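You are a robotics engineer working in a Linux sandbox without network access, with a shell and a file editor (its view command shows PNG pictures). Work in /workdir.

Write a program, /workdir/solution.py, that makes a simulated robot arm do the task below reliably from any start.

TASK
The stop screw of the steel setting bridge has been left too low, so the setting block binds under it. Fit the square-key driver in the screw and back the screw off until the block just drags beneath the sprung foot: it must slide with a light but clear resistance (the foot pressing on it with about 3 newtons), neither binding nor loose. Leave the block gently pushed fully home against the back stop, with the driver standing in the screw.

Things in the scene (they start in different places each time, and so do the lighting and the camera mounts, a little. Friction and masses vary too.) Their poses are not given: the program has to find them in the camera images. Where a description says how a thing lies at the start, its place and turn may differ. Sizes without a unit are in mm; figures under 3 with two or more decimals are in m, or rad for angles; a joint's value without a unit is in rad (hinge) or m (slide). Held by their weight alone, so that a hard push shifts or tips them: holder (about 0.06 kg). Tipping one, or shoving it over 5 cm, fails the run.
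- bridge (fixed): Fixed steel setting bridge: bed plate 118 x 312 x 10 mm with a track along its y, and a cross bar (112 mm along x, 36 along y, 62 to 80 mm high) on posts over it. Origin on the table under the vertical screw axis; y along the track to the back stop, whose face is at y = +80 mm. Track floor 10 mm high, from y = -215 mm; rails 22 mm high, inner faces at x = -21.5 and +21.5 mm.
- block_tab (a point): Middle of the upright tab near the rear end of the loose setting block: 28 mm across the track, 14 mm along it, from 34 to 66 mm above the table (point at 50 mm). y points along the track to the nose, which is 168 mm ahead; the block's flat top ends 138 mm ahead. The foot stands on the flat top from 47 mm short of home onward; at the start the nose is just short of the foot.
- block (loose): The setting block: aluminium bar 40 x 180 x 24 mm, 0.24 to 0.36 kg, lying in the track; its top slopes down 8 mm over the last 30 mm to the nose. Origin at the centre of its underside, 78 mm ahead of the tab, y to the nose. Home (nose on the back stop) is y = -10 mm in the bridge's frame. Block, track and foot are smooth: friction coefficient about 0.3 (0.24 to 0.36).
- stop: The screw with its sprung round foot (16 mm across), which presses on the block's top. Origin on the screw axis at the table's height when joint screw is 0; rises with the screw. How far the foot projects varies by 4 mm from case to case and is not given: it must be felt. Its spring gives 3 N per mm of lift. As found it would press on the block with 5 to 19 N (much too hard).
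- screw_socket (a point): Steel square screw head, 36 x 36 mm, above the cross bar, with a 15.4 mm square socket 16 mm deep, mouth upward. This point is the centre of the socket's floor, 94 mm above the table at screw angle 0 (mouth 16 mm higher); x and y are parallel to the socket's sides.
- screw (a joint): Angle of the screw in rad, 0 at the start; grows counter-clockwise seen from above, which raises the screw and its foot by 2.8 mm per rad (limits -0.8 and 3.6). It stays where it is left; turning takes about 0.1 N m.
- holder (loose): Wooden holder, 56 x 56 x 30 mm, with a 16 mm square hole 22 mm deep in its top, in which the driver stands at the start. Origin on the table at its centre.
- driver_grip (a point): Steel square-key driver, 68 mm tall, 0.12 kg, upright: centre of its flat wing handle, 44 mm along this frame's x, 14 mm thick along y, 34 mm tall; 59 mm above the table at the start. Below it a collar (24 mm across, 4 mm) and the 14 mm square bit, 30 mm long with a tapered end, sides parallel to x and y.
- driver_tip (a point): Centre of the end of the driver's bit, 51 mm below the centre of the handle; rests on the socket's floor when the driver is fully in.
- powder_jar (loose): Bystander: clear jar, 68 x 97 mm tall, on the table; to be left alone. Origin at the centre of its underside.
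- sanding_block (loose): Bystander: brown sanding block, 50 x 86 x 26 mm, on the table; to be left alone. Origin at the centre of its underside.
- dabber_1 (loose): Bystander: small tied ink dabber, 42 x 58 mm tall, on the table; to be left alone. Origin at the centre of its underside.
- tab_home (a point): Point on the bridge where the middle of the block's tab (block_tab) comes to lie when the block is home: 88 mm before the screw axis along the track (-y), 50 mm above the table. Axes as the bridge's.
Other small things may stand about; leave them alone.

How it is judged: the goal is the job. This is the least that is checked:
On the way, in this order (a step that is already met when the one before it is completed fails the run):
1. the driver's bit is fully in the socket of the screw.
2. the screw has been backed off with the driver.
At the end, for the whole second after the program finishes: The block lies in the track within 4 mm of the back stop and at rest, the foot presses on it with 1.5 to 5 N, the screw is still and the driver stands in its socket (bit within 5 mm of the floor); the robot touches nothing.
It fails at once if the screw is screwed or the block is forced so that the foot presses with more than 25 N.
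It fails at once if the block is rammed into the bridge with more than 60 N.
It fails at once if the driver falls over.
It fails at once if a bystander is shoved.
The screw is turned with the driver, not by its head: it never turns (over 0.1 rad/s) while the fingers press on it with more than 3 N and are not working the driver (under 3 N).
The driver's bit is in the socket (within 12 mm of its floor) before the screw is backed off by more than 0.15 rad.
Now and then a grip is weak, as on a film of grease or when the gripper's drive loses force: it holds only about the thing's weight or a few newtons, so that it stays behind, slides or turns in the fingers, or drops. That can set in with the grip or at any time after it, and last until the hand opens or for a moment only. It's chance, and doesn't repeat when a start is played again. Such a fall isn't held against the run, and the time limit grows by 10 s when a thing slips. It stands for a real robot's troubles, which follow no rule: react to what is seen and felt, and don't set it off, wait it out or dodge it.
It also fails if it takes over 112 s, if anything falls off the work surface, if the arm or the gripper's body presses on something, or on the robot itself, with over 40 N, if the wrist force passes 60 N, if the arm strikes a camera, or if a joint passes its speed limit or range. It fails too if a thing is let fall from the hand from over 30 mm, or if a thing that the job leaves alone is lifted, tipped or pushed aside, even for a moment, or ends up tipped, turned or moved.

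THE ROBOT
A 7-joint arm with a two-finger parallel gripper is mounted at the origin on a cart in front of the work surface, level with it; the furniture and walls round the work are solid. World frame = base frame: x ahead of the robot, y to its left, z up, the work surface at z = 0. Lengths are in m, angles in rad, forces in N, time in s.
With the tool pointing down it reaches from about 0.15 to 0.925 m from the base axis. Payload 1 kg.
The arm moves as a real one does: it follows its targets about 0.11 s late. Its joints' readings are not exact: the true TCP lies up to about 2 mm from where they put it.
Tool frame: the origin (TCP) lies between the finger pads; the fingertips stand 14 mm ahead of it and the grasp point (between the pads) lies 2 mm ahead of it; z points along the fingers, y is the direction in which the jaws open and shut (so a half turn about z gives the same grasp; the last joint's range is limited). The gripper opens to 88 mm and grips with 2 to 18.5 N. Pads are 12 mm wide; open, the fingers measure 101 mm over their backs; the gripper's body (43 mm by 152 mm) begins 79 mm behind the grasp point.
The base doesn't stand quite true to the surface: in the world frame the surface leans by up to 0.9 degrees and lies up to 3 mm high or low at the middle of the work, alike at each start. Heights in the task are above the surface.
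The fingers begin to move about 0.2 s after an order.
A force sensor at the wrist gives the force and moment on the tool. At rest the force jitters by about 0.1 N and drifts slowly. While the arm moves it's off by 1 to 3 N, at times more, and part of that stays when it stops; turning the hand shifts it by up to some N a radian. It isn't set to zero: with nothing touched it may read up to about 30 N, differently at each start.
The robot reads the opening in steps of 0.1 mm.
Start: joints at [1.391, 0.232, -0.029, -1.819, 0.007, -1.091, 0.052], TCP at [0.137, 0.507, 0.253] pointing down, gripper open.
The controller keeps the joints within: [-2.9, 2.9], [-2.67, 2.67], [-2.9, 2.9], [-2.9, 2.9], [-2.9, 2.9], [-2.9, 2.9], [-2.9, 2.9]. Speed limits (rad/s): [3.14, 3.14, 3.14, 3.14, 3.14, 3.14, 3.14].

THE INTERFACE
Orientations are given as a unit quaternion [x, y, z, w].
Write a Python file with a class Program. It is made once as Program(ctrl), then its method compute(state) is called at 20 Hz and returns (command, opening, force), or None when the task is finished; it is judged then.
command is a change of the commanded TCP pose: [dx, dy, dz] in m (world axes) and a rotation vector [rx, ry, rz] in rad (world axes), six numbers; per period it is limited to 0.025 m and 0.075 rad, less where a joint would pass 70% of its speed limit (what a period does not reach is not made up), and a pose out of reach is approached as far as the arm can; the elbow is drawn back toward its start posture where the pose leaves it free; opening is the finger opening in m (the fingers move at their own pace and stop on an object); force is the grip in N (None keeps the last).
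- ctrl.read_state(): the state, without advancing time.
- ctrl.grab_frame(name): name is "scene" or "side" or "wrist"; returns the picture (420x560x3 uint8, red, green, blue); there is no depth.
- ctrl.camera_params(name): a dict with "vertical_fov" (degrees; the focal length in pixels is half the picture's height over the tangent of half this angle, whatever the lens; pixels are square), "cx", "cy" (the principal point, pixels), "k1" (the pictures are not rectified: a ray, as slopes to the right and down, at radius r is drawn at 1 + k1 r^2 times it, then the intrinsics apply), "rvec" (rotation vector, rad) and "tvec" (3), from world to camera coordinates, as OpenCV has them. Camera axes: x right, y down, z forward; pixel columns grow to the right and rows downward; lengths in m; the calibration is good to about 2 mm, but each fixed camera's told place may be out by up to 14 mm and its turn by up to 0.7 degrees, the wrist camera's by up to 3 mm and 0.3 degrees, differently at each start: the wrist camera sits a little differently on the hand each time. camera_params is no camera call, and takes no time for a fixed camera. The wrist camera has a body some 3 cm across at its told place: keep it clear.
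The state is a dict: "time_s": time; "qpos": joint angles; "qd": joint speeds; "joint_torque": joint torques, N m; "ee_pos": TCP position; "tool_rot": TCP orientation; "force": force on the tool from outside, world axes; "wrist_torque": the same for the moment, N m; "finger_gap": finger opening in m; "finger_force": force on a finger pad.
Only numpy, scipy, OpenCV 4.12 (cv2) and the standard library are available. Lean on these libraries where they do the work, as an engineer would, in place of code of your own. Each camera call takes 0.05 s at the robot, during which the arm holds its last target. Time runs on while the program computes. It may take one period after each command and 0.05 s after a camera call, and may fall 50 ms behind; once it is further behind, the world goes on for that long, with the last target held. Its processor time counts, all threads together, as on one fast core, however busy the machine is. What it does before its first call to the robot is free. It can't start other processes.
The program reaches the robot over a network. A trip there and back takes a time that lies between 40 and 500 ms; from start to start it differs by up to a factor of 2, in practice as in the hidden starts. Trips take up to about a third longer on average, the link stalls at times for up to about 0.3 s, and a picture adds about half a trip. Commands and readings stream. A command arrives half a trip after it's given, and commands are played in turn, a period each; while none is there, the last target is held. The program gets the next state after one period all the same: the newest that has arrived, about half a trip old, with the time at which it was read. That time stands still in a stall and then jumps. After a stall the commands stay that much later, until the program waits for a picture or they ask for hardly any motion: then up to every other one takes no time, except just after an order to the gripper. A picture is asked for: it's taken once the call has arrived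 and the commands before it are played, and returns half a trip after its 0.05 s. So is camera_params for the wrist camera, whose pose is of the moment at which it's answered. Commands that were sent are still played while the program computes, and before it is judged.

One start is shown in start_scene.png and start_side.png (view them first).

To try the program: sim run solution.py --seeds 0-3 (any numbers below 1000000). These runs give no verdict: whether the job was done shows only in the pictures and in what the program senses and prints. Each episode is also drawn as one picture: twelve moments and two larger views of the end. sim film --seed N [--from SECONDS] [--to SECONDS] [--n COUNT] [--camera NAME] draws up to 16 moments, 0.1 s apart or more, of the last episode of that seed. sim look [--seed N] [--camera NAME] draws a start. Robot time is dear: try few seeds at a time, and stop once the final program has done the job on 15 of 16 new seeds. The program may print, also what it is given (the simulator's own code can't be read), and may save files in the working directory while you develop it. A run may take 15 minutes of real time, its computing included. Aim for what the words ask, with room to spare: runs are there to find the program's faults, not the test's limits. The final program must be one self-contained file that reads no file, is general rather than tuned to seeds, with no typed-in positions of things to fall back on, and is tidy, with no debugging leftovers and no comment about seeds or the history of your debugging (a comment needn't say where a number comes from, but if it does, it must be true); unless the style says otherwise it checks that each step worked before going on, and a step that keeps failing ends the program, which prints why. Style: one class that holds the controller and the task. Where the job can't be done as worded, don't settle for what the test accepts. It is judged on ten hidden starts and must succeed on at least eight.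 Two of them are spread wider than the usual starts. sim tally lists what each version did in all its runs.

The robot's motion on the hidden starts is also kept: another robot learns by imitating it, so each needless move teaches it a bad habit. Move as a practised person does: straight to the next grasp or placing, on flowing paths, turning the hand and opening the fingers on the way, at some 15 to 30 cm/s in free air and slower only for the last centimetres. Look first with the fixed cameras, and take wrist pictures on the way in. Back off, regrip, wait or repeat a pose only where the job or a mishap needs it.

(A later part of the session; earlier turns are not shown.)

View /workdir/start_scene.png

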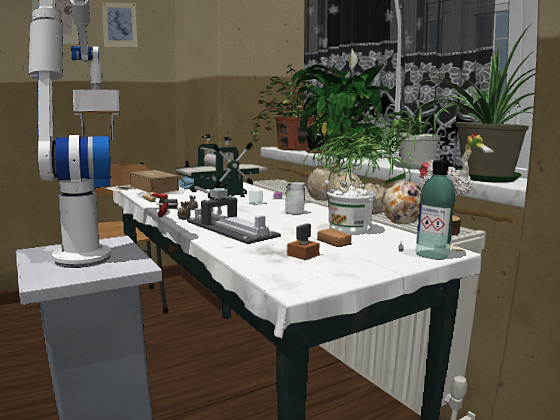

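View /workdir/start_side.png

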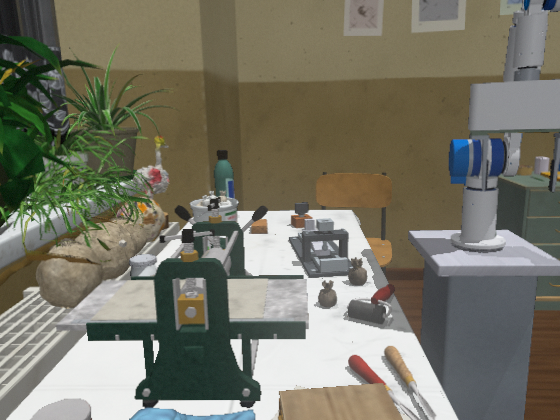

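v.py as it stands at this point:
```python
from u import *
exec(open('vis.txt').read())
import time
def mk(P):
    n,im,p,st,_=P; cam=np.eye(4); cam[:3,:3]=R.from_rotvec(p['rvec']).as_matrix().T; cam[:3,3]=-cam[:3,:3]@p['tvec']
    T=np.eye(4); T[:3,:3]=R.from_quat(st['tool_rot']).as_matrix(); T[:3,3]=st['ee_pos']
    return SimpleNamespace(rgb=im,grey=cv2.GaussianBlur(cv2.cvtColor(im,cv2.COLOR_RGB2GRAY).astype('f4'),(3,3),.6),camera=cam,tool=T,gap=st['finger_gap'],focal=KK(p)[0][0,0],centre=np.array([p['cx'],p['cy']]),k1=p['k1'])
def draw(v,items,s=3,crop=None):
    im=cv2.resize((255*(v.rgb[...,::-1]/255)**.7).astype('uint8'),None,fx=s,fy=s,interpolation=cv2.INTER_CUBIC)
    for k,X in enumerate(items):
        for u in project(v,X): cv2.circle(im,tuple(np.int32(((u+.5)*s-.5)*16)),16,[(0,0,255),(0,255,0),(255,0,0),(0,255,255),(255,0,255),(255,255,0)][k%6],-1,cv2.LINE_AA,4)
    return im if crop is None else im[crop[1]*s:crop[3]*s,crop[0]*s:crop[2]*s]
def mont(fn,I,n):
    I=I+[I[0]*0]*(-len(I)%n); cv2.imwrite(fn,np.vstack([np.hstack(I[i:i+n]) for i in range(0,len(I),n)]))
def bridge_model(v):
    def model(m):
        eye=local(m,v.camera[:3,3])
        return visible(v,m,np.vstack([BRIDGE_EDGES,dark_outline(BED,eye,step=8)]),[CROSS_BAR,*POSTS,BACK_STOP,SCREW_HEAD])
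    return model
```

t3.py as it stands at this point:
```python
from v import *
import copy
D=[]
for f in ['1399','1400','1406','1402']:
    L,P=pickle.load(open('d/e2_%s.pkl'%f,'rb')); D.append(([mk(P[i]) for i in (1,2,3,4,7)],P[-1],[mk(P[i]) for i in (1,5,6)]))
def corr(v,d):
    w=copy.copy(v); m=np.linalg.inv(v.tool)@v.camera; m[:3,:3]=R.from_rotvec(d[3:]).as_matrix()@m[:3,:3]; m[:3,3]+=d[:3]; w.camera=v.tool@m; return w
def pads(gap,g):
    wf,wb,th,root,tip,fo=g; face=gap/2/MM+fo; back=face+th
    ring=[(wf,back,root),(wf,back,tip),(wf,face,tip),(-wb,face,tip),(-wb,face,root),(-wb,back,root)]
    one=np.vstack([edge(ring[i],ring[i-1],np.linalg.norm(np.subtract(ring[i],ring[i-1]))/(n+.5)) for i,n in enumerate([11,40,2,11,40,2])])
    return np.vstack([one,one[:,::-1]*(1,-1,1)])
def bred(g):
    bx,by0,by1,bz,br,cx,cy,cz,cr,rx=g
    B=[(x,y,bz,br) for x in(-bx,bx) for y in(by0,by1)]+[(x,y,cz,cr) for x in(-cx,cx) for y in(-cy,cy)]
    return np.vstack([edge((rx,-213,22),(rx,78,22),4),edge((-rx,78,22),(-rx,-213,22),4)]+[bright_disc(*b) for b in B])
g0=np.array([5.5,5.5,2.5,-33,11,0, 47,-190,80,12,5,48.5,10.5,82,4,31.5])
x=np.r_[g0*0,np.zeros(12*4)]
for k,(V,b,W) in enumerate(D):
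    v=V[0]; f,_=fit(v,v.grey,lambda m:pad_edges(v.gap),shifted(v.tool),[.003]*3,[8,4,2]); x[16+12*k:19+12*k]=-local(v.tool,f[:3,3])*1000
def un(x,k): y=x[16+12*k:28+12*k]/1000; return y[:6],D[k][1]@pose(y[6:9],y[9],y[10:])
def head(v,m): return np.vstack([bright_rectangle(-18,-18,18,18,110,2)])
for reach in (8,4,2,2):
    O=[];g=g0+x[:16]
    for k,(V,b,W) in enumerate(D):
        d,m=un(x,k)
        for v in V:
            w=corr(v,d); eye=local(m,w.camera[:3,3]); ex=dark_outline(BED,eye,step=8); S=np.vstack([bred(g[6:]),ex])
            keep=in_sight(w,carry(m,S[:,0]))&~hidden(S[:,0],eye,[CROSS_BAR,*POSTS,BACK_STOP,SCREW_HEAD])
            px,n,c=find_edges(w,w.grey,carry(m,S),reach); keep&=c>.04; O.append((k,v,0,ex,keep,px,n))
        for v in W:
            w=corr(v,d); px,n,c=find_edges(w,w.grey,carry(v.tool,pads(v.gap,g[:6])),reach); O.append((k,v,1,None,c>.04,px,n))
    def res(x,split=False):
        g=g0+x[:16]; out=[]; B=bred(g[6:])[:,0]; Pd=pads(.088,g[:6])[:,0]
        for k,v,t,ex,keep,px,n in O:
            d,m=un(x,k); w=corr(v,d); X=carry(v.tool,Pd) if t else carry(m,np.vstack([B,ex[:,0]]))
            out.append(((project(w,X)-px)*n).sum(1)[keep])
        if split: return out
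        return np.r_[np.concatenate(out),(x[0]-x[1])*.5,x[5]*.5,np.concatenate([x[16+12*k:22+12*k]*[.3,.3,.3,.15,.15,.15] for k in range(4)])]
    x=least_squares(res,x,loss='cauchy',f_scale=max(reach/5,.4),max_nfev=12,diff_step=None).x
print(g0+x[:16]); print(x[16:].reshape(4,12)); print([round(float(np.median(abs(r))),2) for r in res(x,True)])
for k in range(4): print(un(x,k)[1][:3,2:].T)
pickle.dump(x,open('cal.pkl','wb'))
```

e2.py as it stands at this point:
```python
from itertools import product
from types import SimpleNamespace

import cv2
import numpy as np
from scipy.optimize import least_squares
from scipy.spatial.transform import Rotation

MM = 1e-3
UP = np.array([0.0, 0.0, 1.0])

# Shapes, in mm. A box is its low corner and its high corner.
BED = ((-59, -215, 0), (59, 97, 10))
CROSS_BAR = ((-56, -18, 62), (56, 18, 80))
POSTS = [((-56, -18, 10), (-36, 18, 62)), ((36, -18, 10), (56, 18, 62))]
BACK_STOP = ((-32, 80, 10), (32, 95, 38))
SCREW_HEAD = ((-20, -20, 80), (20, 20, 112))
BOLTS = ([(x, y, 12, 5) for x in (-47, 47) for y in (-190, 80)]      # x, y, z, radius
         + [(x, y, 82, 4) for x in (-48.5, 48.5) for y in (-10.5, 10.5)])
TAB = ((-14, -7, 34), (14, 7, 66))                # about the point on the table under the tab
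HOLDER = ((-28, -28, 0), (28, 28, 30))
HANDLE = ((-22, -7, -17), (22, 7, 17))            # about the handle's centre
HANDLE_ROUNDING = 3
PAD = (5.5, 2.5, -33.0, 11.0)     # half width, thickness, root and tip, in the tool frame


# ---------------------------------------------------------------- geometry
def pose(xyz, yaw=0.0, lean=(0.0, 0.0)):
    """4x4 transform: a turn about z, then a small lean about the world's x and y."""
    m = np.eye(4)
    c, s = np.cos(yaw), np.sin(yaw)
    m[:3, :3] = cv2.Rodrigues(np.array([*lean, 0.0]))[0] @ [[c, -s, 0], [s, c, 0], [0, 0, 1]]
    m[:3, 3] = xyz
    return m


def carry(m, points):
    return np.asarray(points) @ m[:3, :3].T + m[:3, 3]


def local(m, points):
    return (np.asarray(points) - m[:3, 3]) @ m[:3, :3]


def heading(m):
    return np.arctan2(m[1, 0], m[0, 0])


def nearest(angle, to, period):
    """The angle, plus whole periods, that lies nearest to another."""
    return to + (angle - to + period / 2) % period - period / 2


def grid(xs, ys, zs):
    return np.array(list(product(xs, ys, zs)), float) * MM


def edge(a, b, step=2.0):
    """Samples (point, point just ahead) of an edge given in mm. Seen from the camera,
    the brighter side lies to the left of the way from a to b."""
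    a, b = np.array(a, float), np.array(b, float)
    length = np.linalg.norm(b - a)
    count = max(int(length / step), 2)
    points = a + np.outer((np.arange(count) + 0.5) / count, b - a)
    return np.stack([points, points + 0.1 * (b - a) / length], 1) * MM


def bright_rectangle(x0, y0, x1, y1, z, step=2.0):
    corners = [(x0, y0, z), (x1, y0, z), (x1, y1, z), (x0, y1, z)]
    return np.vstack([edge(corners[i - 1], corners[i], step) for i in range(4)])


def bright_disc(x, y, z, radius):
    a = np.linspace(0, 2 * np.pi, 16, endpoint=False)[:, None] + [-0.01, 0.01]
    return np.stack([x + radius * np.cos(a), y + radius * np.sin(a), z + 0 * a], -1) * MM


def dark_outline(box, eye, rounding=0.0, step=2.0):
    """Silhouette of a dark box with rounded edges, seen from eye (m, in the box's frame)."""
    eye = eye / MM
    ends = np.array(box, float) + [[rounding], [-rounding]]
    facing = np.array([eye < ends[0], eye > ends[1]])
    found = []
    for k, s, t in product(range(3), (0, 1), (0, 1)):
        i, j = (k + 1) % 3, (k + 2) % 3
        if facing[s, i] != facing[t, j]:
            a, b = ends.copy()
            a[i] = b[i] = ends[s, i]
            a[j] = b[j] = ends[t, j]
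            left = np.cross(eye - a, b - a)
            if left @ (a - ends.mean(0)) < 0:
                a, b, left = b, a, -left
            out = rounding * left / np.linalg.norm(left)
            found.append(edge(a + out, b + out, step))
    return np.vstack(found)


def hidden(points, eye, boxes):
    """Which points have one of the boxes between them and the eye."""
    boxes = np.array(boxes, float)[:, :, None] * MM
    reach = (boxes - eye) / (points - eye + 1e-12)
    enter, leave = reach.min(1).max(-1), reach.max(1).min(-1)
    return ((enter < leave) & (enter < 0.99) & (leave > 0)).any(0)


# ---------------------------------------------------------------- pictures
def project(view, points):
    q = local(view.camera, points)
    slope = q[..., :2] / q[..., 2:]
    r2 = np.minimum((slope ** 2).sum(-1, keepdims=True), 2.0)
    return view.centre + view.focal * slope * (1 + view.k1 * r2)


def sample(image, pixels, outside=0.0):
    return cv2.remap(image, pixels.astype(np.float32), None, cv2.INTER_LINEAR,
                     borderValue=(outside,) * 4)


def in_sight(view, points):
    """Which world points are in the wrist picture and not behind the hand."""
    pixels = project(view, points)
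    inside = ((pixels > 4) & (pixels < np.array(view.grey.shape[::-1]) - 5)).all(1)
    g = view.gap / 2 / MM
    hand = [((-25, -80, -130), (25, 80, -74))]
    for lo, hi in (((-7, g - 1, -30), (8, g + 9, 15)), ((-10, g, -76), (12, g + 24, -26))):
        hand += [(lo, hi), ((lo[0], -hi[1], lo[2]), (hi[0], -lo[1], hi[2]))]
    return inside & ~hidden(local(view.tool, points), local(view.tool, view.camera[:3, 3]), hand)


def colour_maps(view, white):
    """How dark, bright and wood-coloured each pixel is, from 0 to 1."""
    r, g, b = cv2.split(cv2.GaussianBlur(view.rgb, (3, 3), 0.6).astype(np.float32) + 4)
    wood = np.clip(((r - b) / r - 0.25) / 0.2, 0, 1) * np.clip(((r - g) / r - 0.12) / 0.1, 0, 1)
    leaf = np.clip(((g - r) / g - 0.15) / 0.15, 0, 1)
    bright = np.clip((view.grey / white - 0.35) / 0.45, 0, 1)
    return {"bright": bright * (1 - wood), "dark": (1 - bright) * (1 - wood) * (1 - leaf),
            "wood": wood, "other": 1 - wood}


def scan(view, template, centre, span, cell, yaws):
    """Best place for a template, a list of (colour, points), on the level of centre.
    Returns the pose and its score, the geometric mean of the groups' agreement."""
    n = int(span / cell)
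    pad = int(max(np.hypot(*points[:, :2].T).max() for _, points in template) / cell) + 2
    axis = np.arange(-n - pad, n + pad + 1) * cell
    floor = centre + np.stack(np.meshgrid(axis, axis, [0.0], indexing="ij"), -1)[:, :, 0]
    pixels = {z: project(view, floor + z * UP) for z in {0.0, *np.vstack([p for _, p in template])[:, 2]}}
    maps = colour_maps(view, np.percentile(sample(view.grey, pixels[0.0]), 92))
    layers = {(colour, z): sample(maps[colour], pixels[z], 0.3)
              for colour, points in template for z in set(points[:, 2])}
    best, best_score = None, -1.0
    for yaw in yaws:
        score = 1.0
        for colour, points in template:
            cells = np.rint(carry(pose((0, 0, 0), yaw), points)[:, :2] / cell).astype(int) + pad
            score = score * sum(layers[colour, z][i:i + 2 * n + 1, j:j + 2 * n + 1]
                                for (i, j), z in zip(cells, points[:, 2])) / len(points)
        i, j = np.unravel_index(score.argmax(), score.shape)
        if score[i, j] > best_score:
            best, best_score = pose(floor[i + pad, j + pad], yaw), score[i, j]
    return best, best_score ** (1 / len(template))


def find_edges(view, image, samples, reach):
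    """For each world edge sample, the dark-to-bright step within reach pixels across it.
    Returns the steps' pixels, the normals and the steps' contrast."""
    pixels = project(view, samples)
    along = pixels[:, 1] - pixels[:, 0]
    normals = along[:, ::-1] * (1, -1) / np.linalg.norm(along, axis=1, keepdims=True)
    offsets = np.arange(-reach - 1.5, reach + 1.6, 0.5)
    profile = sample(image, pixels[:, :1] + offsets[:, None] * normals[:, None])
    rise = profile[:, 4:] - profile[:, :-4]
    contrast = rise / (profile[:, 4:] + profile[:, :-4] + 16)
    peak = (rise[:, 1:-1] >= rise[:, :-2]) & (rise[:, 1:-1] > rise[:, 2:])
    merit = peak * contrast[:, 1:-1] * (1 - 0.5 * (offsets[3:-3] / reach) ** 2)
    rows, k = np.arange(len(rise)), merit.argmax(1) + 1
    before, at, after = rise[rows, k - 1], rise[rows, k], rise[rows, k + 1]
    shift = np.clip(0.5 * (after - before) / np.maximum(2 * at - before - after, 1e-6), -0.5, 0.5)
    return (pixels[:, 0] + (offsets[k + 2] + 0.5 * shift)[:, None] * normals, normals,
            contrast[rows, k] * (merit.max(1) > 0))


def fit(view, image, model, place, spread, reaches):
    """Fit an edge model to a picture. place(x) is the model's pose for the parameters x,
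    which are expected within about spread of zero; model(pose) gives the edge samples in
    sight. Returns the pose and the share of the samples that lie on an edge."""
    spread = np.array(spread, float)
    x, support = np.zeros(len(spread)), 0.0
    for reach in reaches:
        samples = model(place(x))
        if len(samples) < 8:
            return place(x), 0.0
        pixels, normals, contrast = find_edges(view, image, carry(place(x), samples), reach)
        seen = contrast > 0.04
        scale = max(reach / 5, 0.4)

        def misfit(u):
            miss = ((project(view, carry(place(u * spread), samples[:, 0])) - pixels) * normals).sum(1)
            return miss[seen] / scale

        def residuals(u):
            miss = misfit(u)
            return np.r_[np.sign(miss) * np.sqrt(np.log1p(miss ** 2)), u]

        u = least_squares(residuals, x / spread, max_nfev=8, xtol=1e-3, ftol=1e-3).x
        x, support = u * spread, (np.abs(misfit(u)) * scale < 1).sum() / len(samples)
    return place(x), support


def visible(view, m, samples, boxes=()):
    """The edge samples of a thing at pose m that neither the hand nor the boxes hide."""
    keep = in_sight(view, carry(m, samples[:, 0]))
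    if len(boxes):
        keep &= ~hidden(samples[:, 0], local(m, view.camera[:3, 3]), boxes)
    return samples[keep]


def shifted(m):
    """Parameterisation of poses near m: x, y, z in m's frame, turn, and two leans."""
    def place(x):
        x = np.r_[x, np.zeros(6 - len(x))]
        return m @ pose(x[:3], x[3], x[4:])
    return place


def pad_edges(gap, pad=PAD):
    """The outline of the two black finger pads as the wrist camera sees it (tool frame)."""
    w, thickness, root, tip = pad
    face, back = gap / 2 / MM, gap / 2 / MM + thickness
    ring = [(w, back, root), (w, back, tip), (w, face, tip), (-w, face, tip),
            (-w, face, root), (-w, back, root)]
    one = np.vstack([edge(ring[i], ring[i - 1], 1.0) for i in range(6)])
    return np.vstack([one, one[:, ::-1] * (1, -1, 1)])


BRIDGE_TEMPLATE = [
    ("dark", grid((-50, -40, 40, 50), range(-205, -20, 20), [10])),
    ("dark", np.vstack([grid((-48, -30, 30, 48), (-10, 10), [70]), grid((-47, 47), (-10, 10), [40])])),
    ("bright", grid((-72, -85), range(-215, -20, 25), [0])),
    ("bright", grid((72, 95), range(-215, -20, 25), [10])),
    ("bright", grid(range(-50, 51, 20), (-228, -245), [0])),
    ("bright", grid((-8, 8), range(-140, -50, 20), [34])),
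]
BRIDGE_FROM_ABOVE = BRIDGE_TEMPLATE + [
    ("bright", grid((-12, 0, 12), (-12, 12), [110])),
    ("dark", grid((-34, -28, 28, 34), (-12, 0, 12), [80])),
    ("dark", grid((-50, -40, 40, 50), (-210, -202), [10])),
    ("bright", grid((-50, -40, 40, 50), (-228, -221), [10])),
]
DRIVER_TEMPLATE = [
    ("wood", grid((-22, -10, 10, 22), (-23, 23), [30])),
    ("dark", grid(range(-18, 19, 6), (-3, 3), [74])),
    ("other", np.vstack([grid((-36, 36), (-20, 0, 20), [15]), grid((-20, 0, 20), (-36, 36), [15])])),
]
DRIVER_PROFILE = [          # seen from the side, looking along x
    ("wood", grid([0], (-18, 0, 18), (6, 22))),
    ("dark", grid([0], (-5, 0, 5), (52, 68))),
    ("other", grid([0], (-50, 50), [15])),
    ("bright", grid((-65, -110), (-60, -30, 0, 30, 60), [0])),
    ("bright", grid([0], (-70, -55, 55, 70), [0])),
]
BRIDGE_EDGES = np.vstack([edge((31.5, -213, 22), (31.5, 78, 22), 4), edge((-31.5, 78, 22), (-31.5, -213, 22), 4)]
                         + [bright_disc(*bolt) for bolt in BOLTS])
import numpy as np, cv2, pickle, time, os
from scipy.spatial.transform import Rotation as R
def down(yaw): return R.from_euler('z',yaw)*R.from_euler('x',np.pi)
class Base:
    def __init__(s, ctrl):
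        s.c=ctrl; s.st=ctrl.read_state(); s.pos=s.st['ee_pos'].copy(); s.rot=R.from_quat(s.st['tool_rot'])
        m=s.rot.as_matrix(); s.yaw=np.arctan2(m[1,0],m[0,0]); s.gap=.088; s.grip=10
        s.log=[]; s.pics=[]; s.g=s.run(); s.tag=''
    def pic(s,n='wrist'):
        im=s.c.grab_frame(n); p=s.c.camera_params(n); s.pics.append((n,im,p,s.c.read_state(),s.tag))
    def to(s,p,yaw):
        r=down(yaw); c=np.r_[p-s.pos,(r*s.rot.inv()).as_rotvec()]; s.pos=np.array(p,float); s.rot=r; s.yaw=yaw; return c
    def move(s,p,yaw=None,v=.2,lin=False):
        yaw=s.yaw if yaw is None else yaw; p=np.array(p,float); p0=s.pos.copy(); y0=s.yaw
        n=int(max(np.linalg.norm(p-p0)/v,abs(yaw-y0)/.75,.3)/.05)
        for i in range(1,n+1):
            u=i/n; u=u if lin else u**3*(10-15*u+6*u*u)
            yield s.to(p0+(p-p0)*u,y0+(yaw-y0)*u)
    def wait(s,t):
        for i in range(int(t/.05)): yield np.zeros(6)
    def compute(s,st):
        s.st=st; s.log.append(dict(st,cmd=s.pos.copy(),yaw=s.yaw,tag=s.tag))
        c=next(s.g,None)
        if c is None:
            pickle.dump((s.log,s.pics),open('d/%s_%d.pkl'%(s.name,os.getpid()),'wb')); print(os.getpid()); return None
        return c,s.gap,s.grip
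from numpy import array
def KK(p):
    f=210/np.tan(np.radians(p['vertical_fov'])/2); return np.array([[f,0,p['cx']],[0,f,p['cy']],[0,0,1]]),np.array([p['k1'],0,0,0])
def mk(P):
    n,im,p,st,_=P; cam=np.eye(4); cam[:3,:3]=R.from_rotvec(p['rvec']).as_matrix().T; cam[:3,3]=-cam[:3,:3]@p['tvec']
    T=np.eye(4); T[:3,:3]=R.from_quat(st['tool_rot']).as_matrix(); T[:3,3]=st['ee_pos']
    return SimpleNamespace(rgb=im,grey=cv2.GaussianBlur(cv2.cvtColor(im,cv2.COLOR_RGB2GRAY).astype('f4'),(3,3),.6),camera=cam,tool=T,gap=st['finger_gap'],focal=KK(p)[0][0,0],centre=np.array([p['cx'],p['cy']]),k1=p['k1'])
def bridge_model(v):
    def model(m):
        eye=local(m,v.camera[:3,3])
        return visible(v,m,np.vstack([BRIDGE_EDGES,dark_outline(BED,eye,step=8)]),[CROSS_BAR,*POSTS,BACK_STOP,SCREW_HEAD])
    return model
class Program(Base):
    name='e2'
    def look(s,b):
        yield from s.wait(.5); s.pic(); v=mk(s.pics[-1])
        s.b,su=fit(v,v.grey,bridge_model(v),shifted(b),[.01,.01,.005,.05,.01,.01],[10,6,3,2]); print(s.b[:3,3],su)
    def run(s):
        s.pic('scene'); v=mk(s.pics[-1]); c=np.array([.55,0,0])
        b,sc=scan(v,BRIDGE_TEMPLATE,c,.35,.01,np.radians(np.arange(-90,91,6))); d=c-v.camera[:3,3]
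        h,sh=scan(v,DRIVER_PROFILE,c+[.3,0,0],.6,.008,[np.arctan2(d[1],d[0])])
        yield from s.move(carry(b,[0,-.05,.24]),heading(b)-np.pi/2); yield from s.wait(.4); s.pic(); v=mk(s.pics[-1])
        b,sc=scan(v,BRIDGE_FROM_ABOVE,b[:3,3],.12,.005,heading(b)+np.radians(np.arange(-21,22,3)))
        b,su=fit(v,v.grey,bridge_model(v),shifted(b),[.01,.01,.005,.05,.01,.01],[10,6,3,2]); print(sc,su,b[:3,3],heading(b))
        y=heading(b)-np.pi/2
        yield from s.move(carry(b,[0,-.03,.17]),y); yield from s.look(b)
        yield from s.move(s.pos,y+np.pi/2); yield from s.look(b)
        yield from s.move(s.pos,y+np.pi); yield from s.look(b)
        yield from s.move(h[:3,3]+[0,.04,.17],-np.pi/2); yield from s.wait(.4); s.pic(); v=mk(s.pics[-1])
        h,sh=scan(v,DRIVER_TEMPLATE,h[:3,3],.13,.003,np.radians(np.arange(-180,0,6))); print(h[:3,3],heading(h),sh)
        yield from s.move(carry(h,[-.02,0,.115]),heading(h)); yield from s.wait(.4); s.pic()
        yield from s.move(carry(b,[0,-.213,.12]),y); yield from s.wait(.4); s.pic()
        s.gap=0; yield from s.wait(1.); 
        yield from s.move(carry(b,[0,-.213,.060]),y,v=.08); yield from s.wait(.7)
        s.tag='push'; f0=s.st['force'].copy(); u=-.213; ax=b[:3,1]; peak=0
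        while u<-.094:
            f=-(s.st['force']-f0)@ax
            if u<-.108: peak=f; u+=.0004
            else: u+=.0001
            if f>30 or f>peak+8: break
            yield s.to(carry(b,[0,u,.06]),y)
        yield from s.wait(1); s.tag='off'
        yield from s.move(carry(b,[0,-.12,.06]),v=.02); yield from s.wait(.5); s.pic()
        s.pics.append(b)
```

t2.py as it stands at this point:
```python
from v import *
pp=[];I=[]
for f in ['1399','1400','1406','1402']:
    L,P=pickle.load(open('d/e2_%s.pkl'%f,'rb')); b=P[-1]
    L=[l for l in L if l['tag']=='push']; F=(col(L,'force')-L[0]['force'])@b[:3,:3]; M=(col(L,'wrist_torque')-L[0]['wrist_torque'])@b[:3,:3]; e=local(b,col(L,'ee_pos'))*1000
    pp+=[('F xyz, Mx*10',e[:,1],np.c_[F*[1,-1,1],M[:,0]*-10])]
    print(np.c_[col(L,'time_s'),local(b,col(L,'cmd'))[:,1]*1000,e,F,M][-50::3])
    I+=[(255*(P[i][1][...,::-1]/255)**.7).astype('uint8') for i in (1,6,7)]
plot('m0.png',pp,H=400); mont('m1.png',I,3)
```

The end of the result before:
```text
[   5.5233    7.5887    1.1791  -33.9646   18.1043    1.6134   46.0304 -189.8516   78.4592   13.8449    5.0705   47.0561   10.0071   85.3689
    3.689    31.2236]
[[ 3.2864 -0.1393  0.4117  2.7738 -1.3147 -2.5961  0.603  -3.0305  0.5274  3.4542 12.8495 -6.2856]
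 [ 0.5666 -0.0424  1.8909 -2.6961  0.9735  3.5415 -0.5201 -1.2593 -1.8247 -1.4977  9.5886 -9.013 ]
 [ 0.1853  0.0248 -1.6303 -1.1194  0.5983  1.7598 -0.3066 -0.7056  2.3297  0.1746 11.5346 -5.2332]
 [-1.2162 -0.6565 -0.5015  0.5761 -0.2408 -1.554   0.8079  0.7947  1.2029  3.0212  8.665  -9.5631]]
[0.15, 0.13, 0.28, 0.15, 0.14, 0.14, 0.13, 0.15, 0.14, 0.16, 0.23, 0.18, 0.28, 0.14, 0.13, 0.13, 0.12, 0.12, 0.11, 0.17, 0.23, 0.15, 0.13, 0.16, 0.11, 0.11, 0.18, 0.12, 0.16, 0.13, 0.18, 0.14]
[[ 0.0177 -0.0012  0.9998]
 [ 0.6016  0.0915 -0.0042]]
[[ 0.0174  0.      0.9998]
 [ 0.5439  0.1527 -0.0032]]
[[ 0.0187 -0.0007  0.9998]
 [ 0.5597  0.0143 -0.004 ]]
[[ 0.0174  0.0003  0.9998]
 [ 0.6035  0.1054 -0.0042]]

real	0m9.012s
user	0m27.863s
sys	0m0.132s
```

```bash
cd /workdir; python - <<'E'
s=open('t3.py').read()
a=s.index('def pads'); b=s.index('def bred')
s=s[:a]+'''RING=np.array([(5.5,2.5,-33),(5.5,2.5,12),(5.5,0,12),(-6,0,12),(-6,0,-33),(-6,2.5,-33)],float)
def pads(gap,g):
    ring=g.reshape(6,3)+[0,gap/2/MM,0]
    one=np.vstack([edge(ring[i],ring[i-1],np.linalg.norm(np.subtract(ring[i],ring[i-1]))/(n+.5)) for i,n in enumerate([11,40,2,11,40,2])])
    return np.vstack([one,one[:,::-1]*(1,-1,1)])
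'''+s[b:]
s=s.replace("np.array([5.5,5.5,2.5,-33,11,0, 47,-190,80,12,5,48.5,10.5,82,4,31.5])","np.r_[RING.ravel(),47,-190,80,12,5,48.5,10.5,82,4,31.5]").replace('16+','28+').replace('19+','31+').replace('28+12*k:28+','28+12*k:40+').replace('22+12','34+12').replace('x[:16]','x[:28]').replace('x[16:]','x[28:]').replace('g[6:]','g[18:]').replace('g[:6]','g[:18]').replace("(x[0]-x[1])*.5,x[5]*.5","x[:18]*.5")
s+='''
g=g0+x[:28]; I=[]
for k,(V,b,W) in enumerate(D):
    d,m=un(x,k); w=corr(W[2],d); I.append(draw(w,[carry(w.tool,pads(w.gap,g[:18]))[:,0]],5,(100,245,410,355)))
    for v in W:
        f,su=fit(v,v.grey,lambda m:pads(v.gap,g[:18]),shifted(v.tool),[.003]*3,[8,4,2]); print(k,-local(v.tool,f[:3,3])*1000,su)
mont('m0.png',I[:3],1)
'''
open('t4.py','w').write(s)
E
python t4.py
```

View /workdir/m0.png

```text
[   5.5509    2.8002  -35.0375    5.4422    2.868    12.2677    4.9927   -0.0706   12.4328   -7.3625    1.4707   16.5616   -8.0917    1.9564
  -30.5084   -5.1897    2.9723  -34.9185   46.0304 -189.8624   78.4488   13.8387    5.0713   47.0629   10.008    85.3298    3.6893   31.2238]
[[ 3.3501 -0.1149 -0.7554  2.862  -1.5291 -2.5751  0.5752 -3.0361  1.7162  3.4437 12.9168 -6.2482]
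 [ 0.6254 -0.0377  0.7291 -2.5466  0.7846  3.2006 -0.5632 -1.2478 -0.6291 -1.1646  9.7649 -9.0492]
 [ 0.2162  0.0491 -2.8147 -1.0395  0.4994  1.8028 -0.3302 -0.7134  3.5332  0.1469 11.6043 -5.2563]
 [-1.1851 -0.624  -1.7093  0.6787 -0.3487 -1.543   0.778   0.7956  2.4241  2.9873  8.7905 -9.6024]]
[0.14, 0.14, 0.27, 0.14, 0.14, 0.13, 0.14, 0.15, 0.15, 0.15, 0.23, 0.19, 0.29, 0.13, 0.14, 0.13, 0.12, 0.13, 0.11, 0.17, 0.24, 0.13, 0.14, 0.14, 0.11, 0.11, 0.18, 0.13, 0.15, 0.14, 0.16, 0.14]
[[ 0.0177 -0.0013  0.9998]
 [ 0.6016  0.0915 -0.003 ]]
[[ 0.0174 -0.0001  0.9998]
 [ 0.5439  0.1527 -0.002 ]]
[[ 0.0186 -0.0007  0.9998]
 [ 0.5597  0.0143 -0.0028]]
[[ 0.0174  0.0002  0.9998]
 [ 0.6035  0.1054 -0.003 ]]
0 [ 3.073  -0.241  -0.9648] 0.9669811320754716
0 [ 3.0827 -0.2275 -1.0117] 0.8632075471698113
0 [ 3.0503 -0.2461 -0.9754] 0.9622641509433962
1 [ 0.75   -0.0204  0.9193] 0.9858490566037735
1 [ 0.7582 -0.0248  0.9145] 0.9716981132075472
1 [ 0.748  -0.0067  0.931 ] 0.9858490566037735
2 [ 0.2833  0.0065 -2.6423] 0.9858490566037735
2 [ 0.2835  0.0102 -2.6824] 0.9905660377358491
2 [ 0.2932  0.0217 -2.6409] 0.9764150943396226
3 [-1.3202 -0.5803 -1.7162] 0.9764150943396226
3 [-1.312  -0.5906 -1.7006] 0.9764150943396226
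3 [-1.2726 -0.5683 -1.7794] 0.9669811320754716
```

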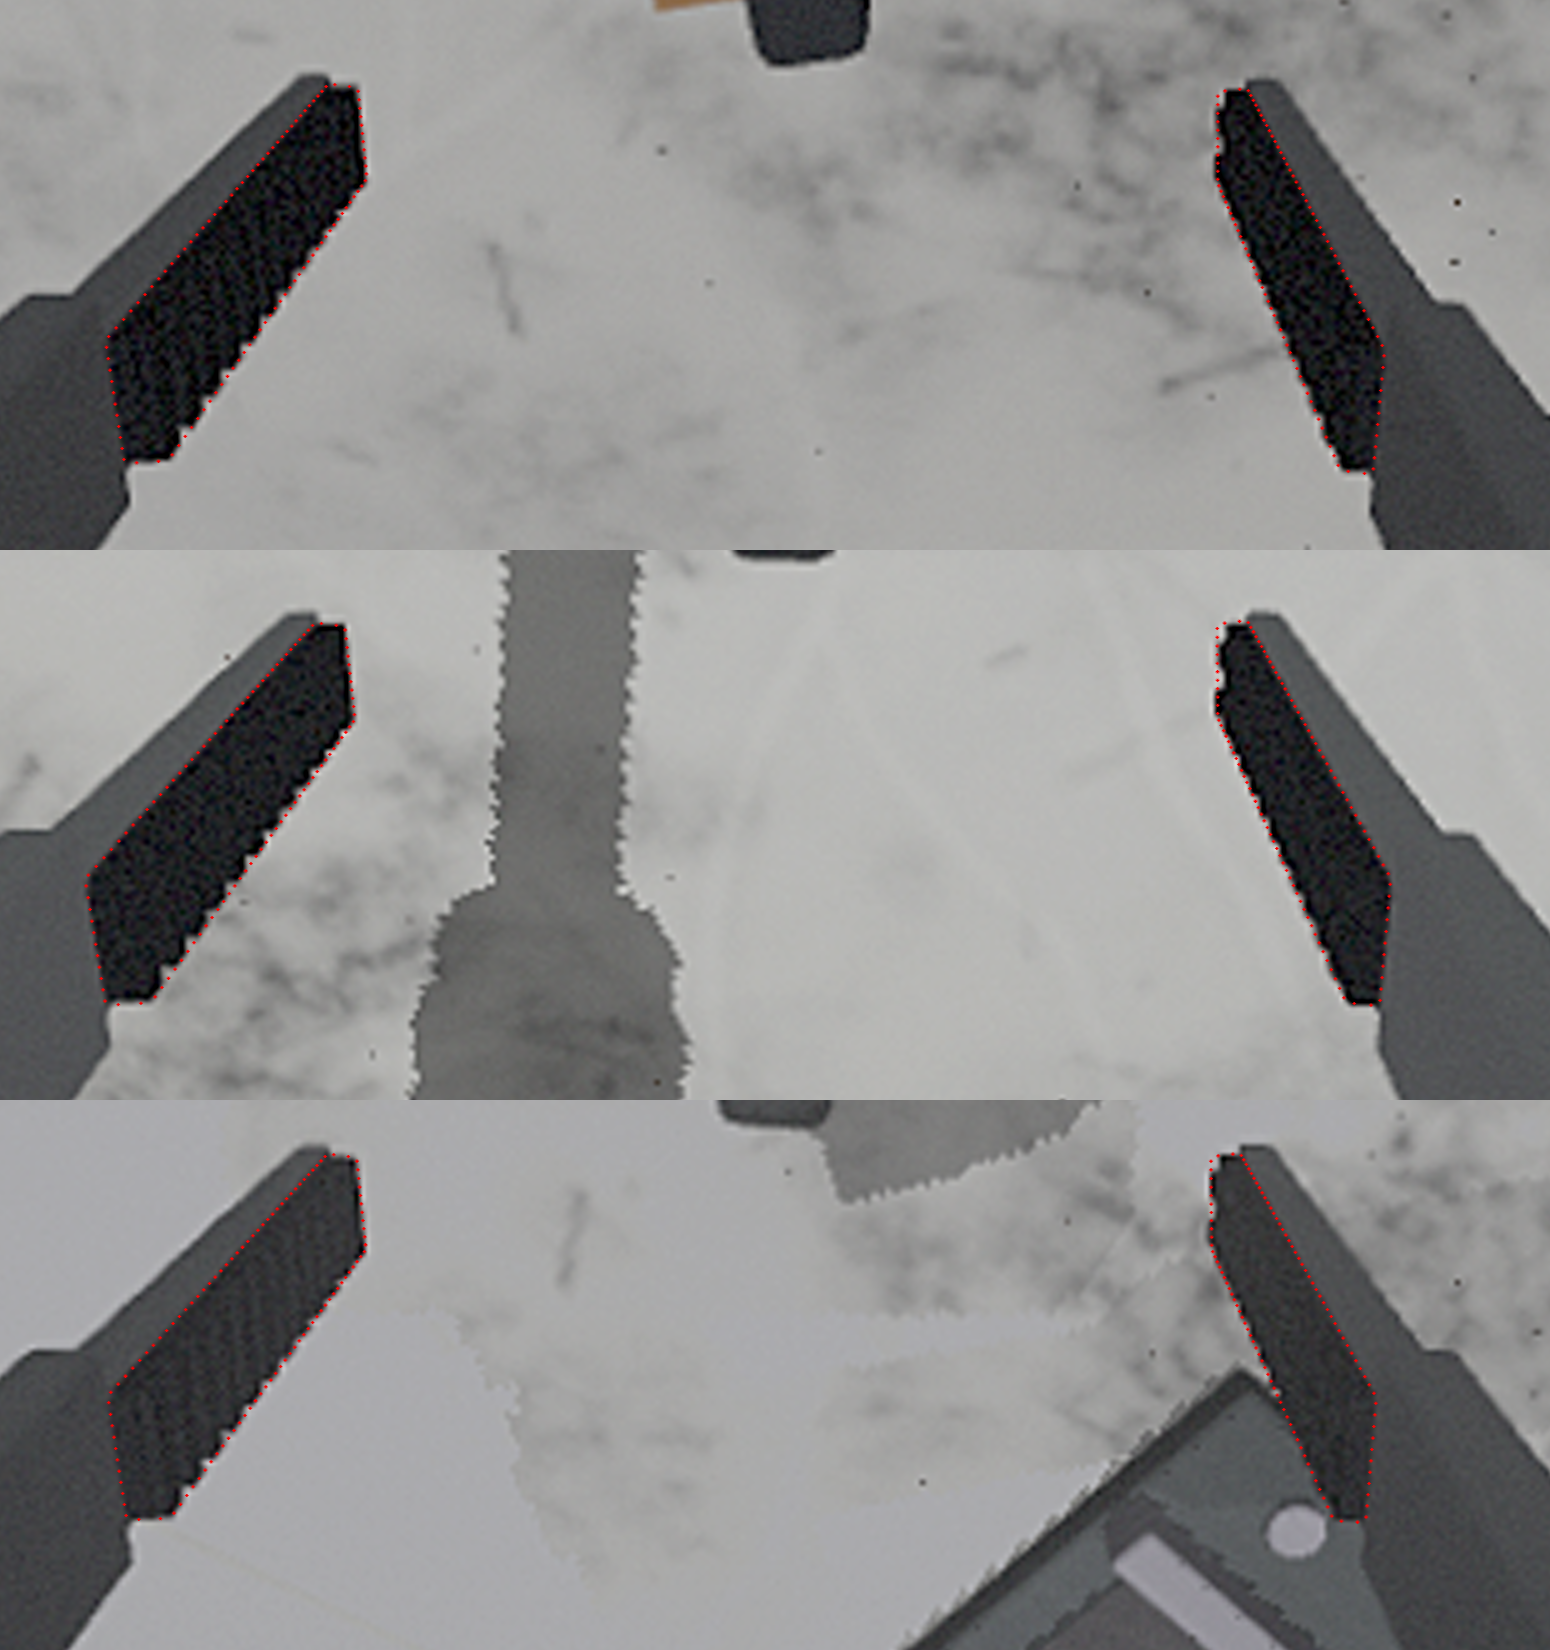

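```bash
cd /workdir; python - <<'E'
s=open('vis.txt').read()
a=s.index('def pad_edges'); b=s.index('BRIDGE_TEMPLATE = [')
s=s[:a]+'''def pad_edges(gap):
    """The outlines of the two black finger pads, in the tool frame."""
    ring = np.array(PAD_OUTLINE) + (0, gap / 2 / MM, 0)
    one = np.vstack([edge(ring[i], ring[i - 1], 1.0) for i in range(len(ring))])
    return np.vstack([one, one[:, ::-1] * (1, -1, 1)])


'''+s[b:]
a=s.index('PAD = ('); b=s.index('\n',a)
s=s[:a]+'''PAD_OUTLINE = [(5.55, 2.8, -35.0), (5.45, 2.85, 12.25), (5.0, -0.05, 12.45),   # as the wrist
               (-7.35, 1.45, 16.55), (-8.1, 1.95, -30.5), (-5.2, 2.95, -34.9)]  # camera sees it'''+s[b:]
s=s.replace("(x, y, 12, 5) for x in (-47, 47) for y in (-190, 80)","(x, y, 13.8, 5) for x in (-46, 46) for y in (-189.9, 78.5)").replace("(x, y, 82, 4) for x in (-48.5, 48.5) for y in (-10.5, 10.5)","(x, y, 85.3, 3.7) for x in (-47, 47) for y in (-10, 10)").replace("31.5","31.2")
open('vis.txt','w').write(s)
E
cat > t5.py <<'E'
from v import *
I=[]
def best(view,image,model,poses,reach=1.5):
    sc=[]
    for m in poses:
        S=model(m); sc.append(np.clip(find_edges(view,image,carry(m,S),reach)[2],0,.15).mean())
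    return poses[int(np.argmax(sc))]
TR=[]
for f in ['1399','1400','1406','1402']:
    L,P=pickle.load(open('d/e2_%s.pkl'%f,'rb')); V=[mk(p) for p in P[:-1]]; v=V[1]
    m,su=fit(v,v.grey,lambda m:pad_edges(v.gap),shifted(v.tool),[.003]*3,[8,4,2]); d=-local(v.tool,m[:3,3])
    for w in V[1:]: w.camera[:3,3]+=w.tool[:3,:3]@d
    b,su=fit(v,v.grey,bridge_model(v),shifted(P[-1]),[.01,.01,.005,.05,.02,.02],[10,6,3,2]); print('bridge',b[:3,3],b[:3,2],su)
    tm=lambda m:visible(v,m,np.vstack([edge((-12,-7,66),(12,-7,66),1),edge((-19,-12,34),(19,-12,34),1)]),[TAB])
    t=best(v,v.grey,tm,[b@pose((0,y,0)) for y in np.arange(-.205,-.165,.0015)]); t,su=fit(v,v.grey,tm,lambda x:t@pose((0,x[0],0)),[.003],[2,2]); ty=local(b,t[:3,3])[1]*1000
    hm=lambda m:visible(v,m,bright_rectangle(-18,-18,18,18,110))
    h=best(v,v.grey,hm,[b@pose((0,0,0),a) for a in np.radians(np.arange(-45,45,3))]); h,s2=fit(v,v.grey,hm,shifted(h),[.0003,.0003,.0003,.1],[2,2]); print('tab',ty,su,'head',heading(np.linalg.inv(b)@h),s2,local(b,h[:3,3])*1000)
    I.append(draw(v,[carry(t,tm(t)[:,0]),carry(h,hm(h)[:,0])],4,(190,20,330,340)))
    L=[l for l in L if l['tag']=='push']; F=(col(L,'force')-col(L[:10],'force').mean(0))@b[:3,:3]; M=(col(L,'wrist_torque')-col(L[:10],'wrist_torque').mean(0))@b[:3,:3]; e=local(b,col(L,'ee_pos'))*1000
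    r=-M[:,0]/.168; i=np.argmax(r>.45); print('touch',e[i-1:i+1,1],'-tab',e[i,1]-ty,'home',e[-1,1]+88,'lever',M[200:,0].sum()/F[200:,1].sum())
    TR.append((e[:,1]-e[i,1]+ty+88,r,F[:,2]))
    w=V[5]; c=carry(b,local(b,w.tool[:3,3])*[1,1,0]); h,sh=scan(w,DRIVER_TEMPLATE,c,.13,.003,np.radians(np.arange(-180,0,6)))
    for w in V[5:7]:
        rgb=cv2.GaussianBlur(w.rgb.astype('f4'),(3,3),.6); blue=rgb[...,2]/(rgb[...,0]+4)*150; red=np.ascontiguousarray(rgb[...,0])
        h0=b@pose(local(b,h[:3,3])*[1,1,0],heading(h)-heading(b))
        hm=lambda m:visible(w,m,dark_outline(HOLDER,local(m,w.camera[:3,3])),[((-24,-9,40),(24,9,78))])
        hh,su=fit(w,blue,hm,shifted(h0),[.005,.005,.002,.2],[10,5,2,2])
        dm=lambda m:visible(w,m,dark_outline(HANDLE,local(m,w.camera[:3,3]),HANDLE_ROUNDING,1.5))
        dd,s2=fit(w,red,dm,shifted(hh@pose((0,0,.059))),[.001,.001,.0005,.1],[4,2,2])
        print('  holder',local(b,hh[:3,3])*1000,heading(hh),su,'driver',local(hh,dd[:3,3])*1000,heading(dd),s2)
        u=project(w,dd[:3,3]).astype(int); I.append(cv2.resize(draw(w,[carry(hh,hm(hh)[:,0]),carry(dd,dm(dd)[:,0])],5,(u[0]-56,u[1]-70,u[0]+56,u[1]+58)),(560,640)))
    I[-2:]=[np.vstack(I[-2:])]
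cv2.imwrite('m0.png',np.hstack(I[:4])); cv2.imwrite('m1.png',np.hstack(I[4:]))
for y,r,fz in TR:
    d=-50-y; t=8/30; k=((d>3.5)&(y>y[np.argmax(r>.45)]+2))|((d<-3)&(y<-8))
    def mod(x): base,F,mu,off=x; return base+mu*fz+np.where(d>0,np.maximum(F-.8*(d-off),0)*((t+mu)/(1-mu*t)+mu),2*mu*F)
    o=least_squares(lambda x:(mod(x)-r)[k],[1,10,.3,0]); print(o.x,o.fun.std())
E
python t5.py
```

View /workdir/m0.png

```text
bridge [ 0.6009  0.0912 -0.0027] [ 0.0208 -0.0003  0.9998] 0.9692307692307692
tab -185.70759837691133 1.0 head -0.0020572685609985594 0.9722222222222222 [0.1232 0.3044 0.5137]
touch [-199.0168 -198.9038] -tab -13.196250463388424 home -12.436968514644406 lever 0.17188993378842615
  holder [-128.1424 -381.639    -1.4537] -2.8679515636579596 1.0 driver [ 0.1745  0.1666 59.6416] -2.8671841470415087 0.9479166666666666
  holder [-127.3682 -381.0162   -1.9609] -2.8673884382231534 1.0 driver [ 0.3862  0.2787 59.0291] -2.8677354094196867 0.9791666666666666
bridge [ 0.5444  0.1527 -0.0016] [ 0.0148 -0.001   0.9999] 0.9778481012658228
tab -190.68081865911316 1.0 head 0.0007717399580942947 0.9444444444444444 [0.0439 0.4718 0.6046]
touch [-204.1951 -203.8301] -tab -13.14927695922745 home -12.599119615835676 lever 0.16962622200334249
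  holder [ -51.3634 -488.0134   -2.0962] -0.4288370350085384 1.0 driver [-0.1197 -0.4044 59.8641] -0.4361861211175247 0.90625
  holder [ -52.4463 -488.0254   -1.6526] -0.4296848222732599 1.0 driver [ 0.1231 -0.0359 59.021 ] -0.4270538488056698 0.9270833333333334
bridge [ 0.5599  0.0143 -0.0025] [ 0.0181 -0.0009  0.9998] 0.9938271604938271
tab -191.21369940437842 1.0 head 0.0007274805402416691 0.9722222222222222 [-0.0482  0.4275  0.4697]
touch [-205.0117 -204.8164] -tab -13.60269356769129 home -12.790756879733962 lever 0.1656062128746477
  holder [ -76.694  -336.0764   -0.29  ] -2.682936046399282 1.0 driver [ 0.2211  0.3133 59.7752] -2.6783058813661818 0.8854166666666666
  holder [ -76.7742 -336.0482   -0.8132] -2.6831161629710807 1.0 driver [ 0.3448  0.0648 59.2812] -2.6832239703358125 0.9375
bridge [ 0.6034  0.1052 -0.0027] [ 0.0182 -0.0006  0.9998] 0.9932659932659933
tab -191.4822614897939 1.0 head -0.0034252349547776906 1.0 [0.1932 0.5962 0.4396]
touch [-204.6268 -204.3802] -tab -12.897920660128818 home -12.48112152599252 lever 0.16553701145837763
  holder [  -9.2009 -510.1385   -2.1427] -0.11344183013147308 1.0 driver [-0.2584 -0.0612 59.967 ] -0.11663082466464009 0.8854166666666666
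  holder [  -8.7148 -510.3679   -2.0835] -0.11278235879039612 1.0 driver [ 0.0256 -0.1281 59.5719] -0.11213250061462866 0.9479166666666666
[ 1.124  16.3618  0.2586 -2.1228] 0.08615867253262943
[ 0.9498  7.948   0.2452 -0.7831] 0.060271177827308856
[ 1.0803 12.8814  0.2676 -0.9552] 0.08078255937940881
[ 1.0568 11.7309  0.2114 -1.8925] 0.08132175520776161
```

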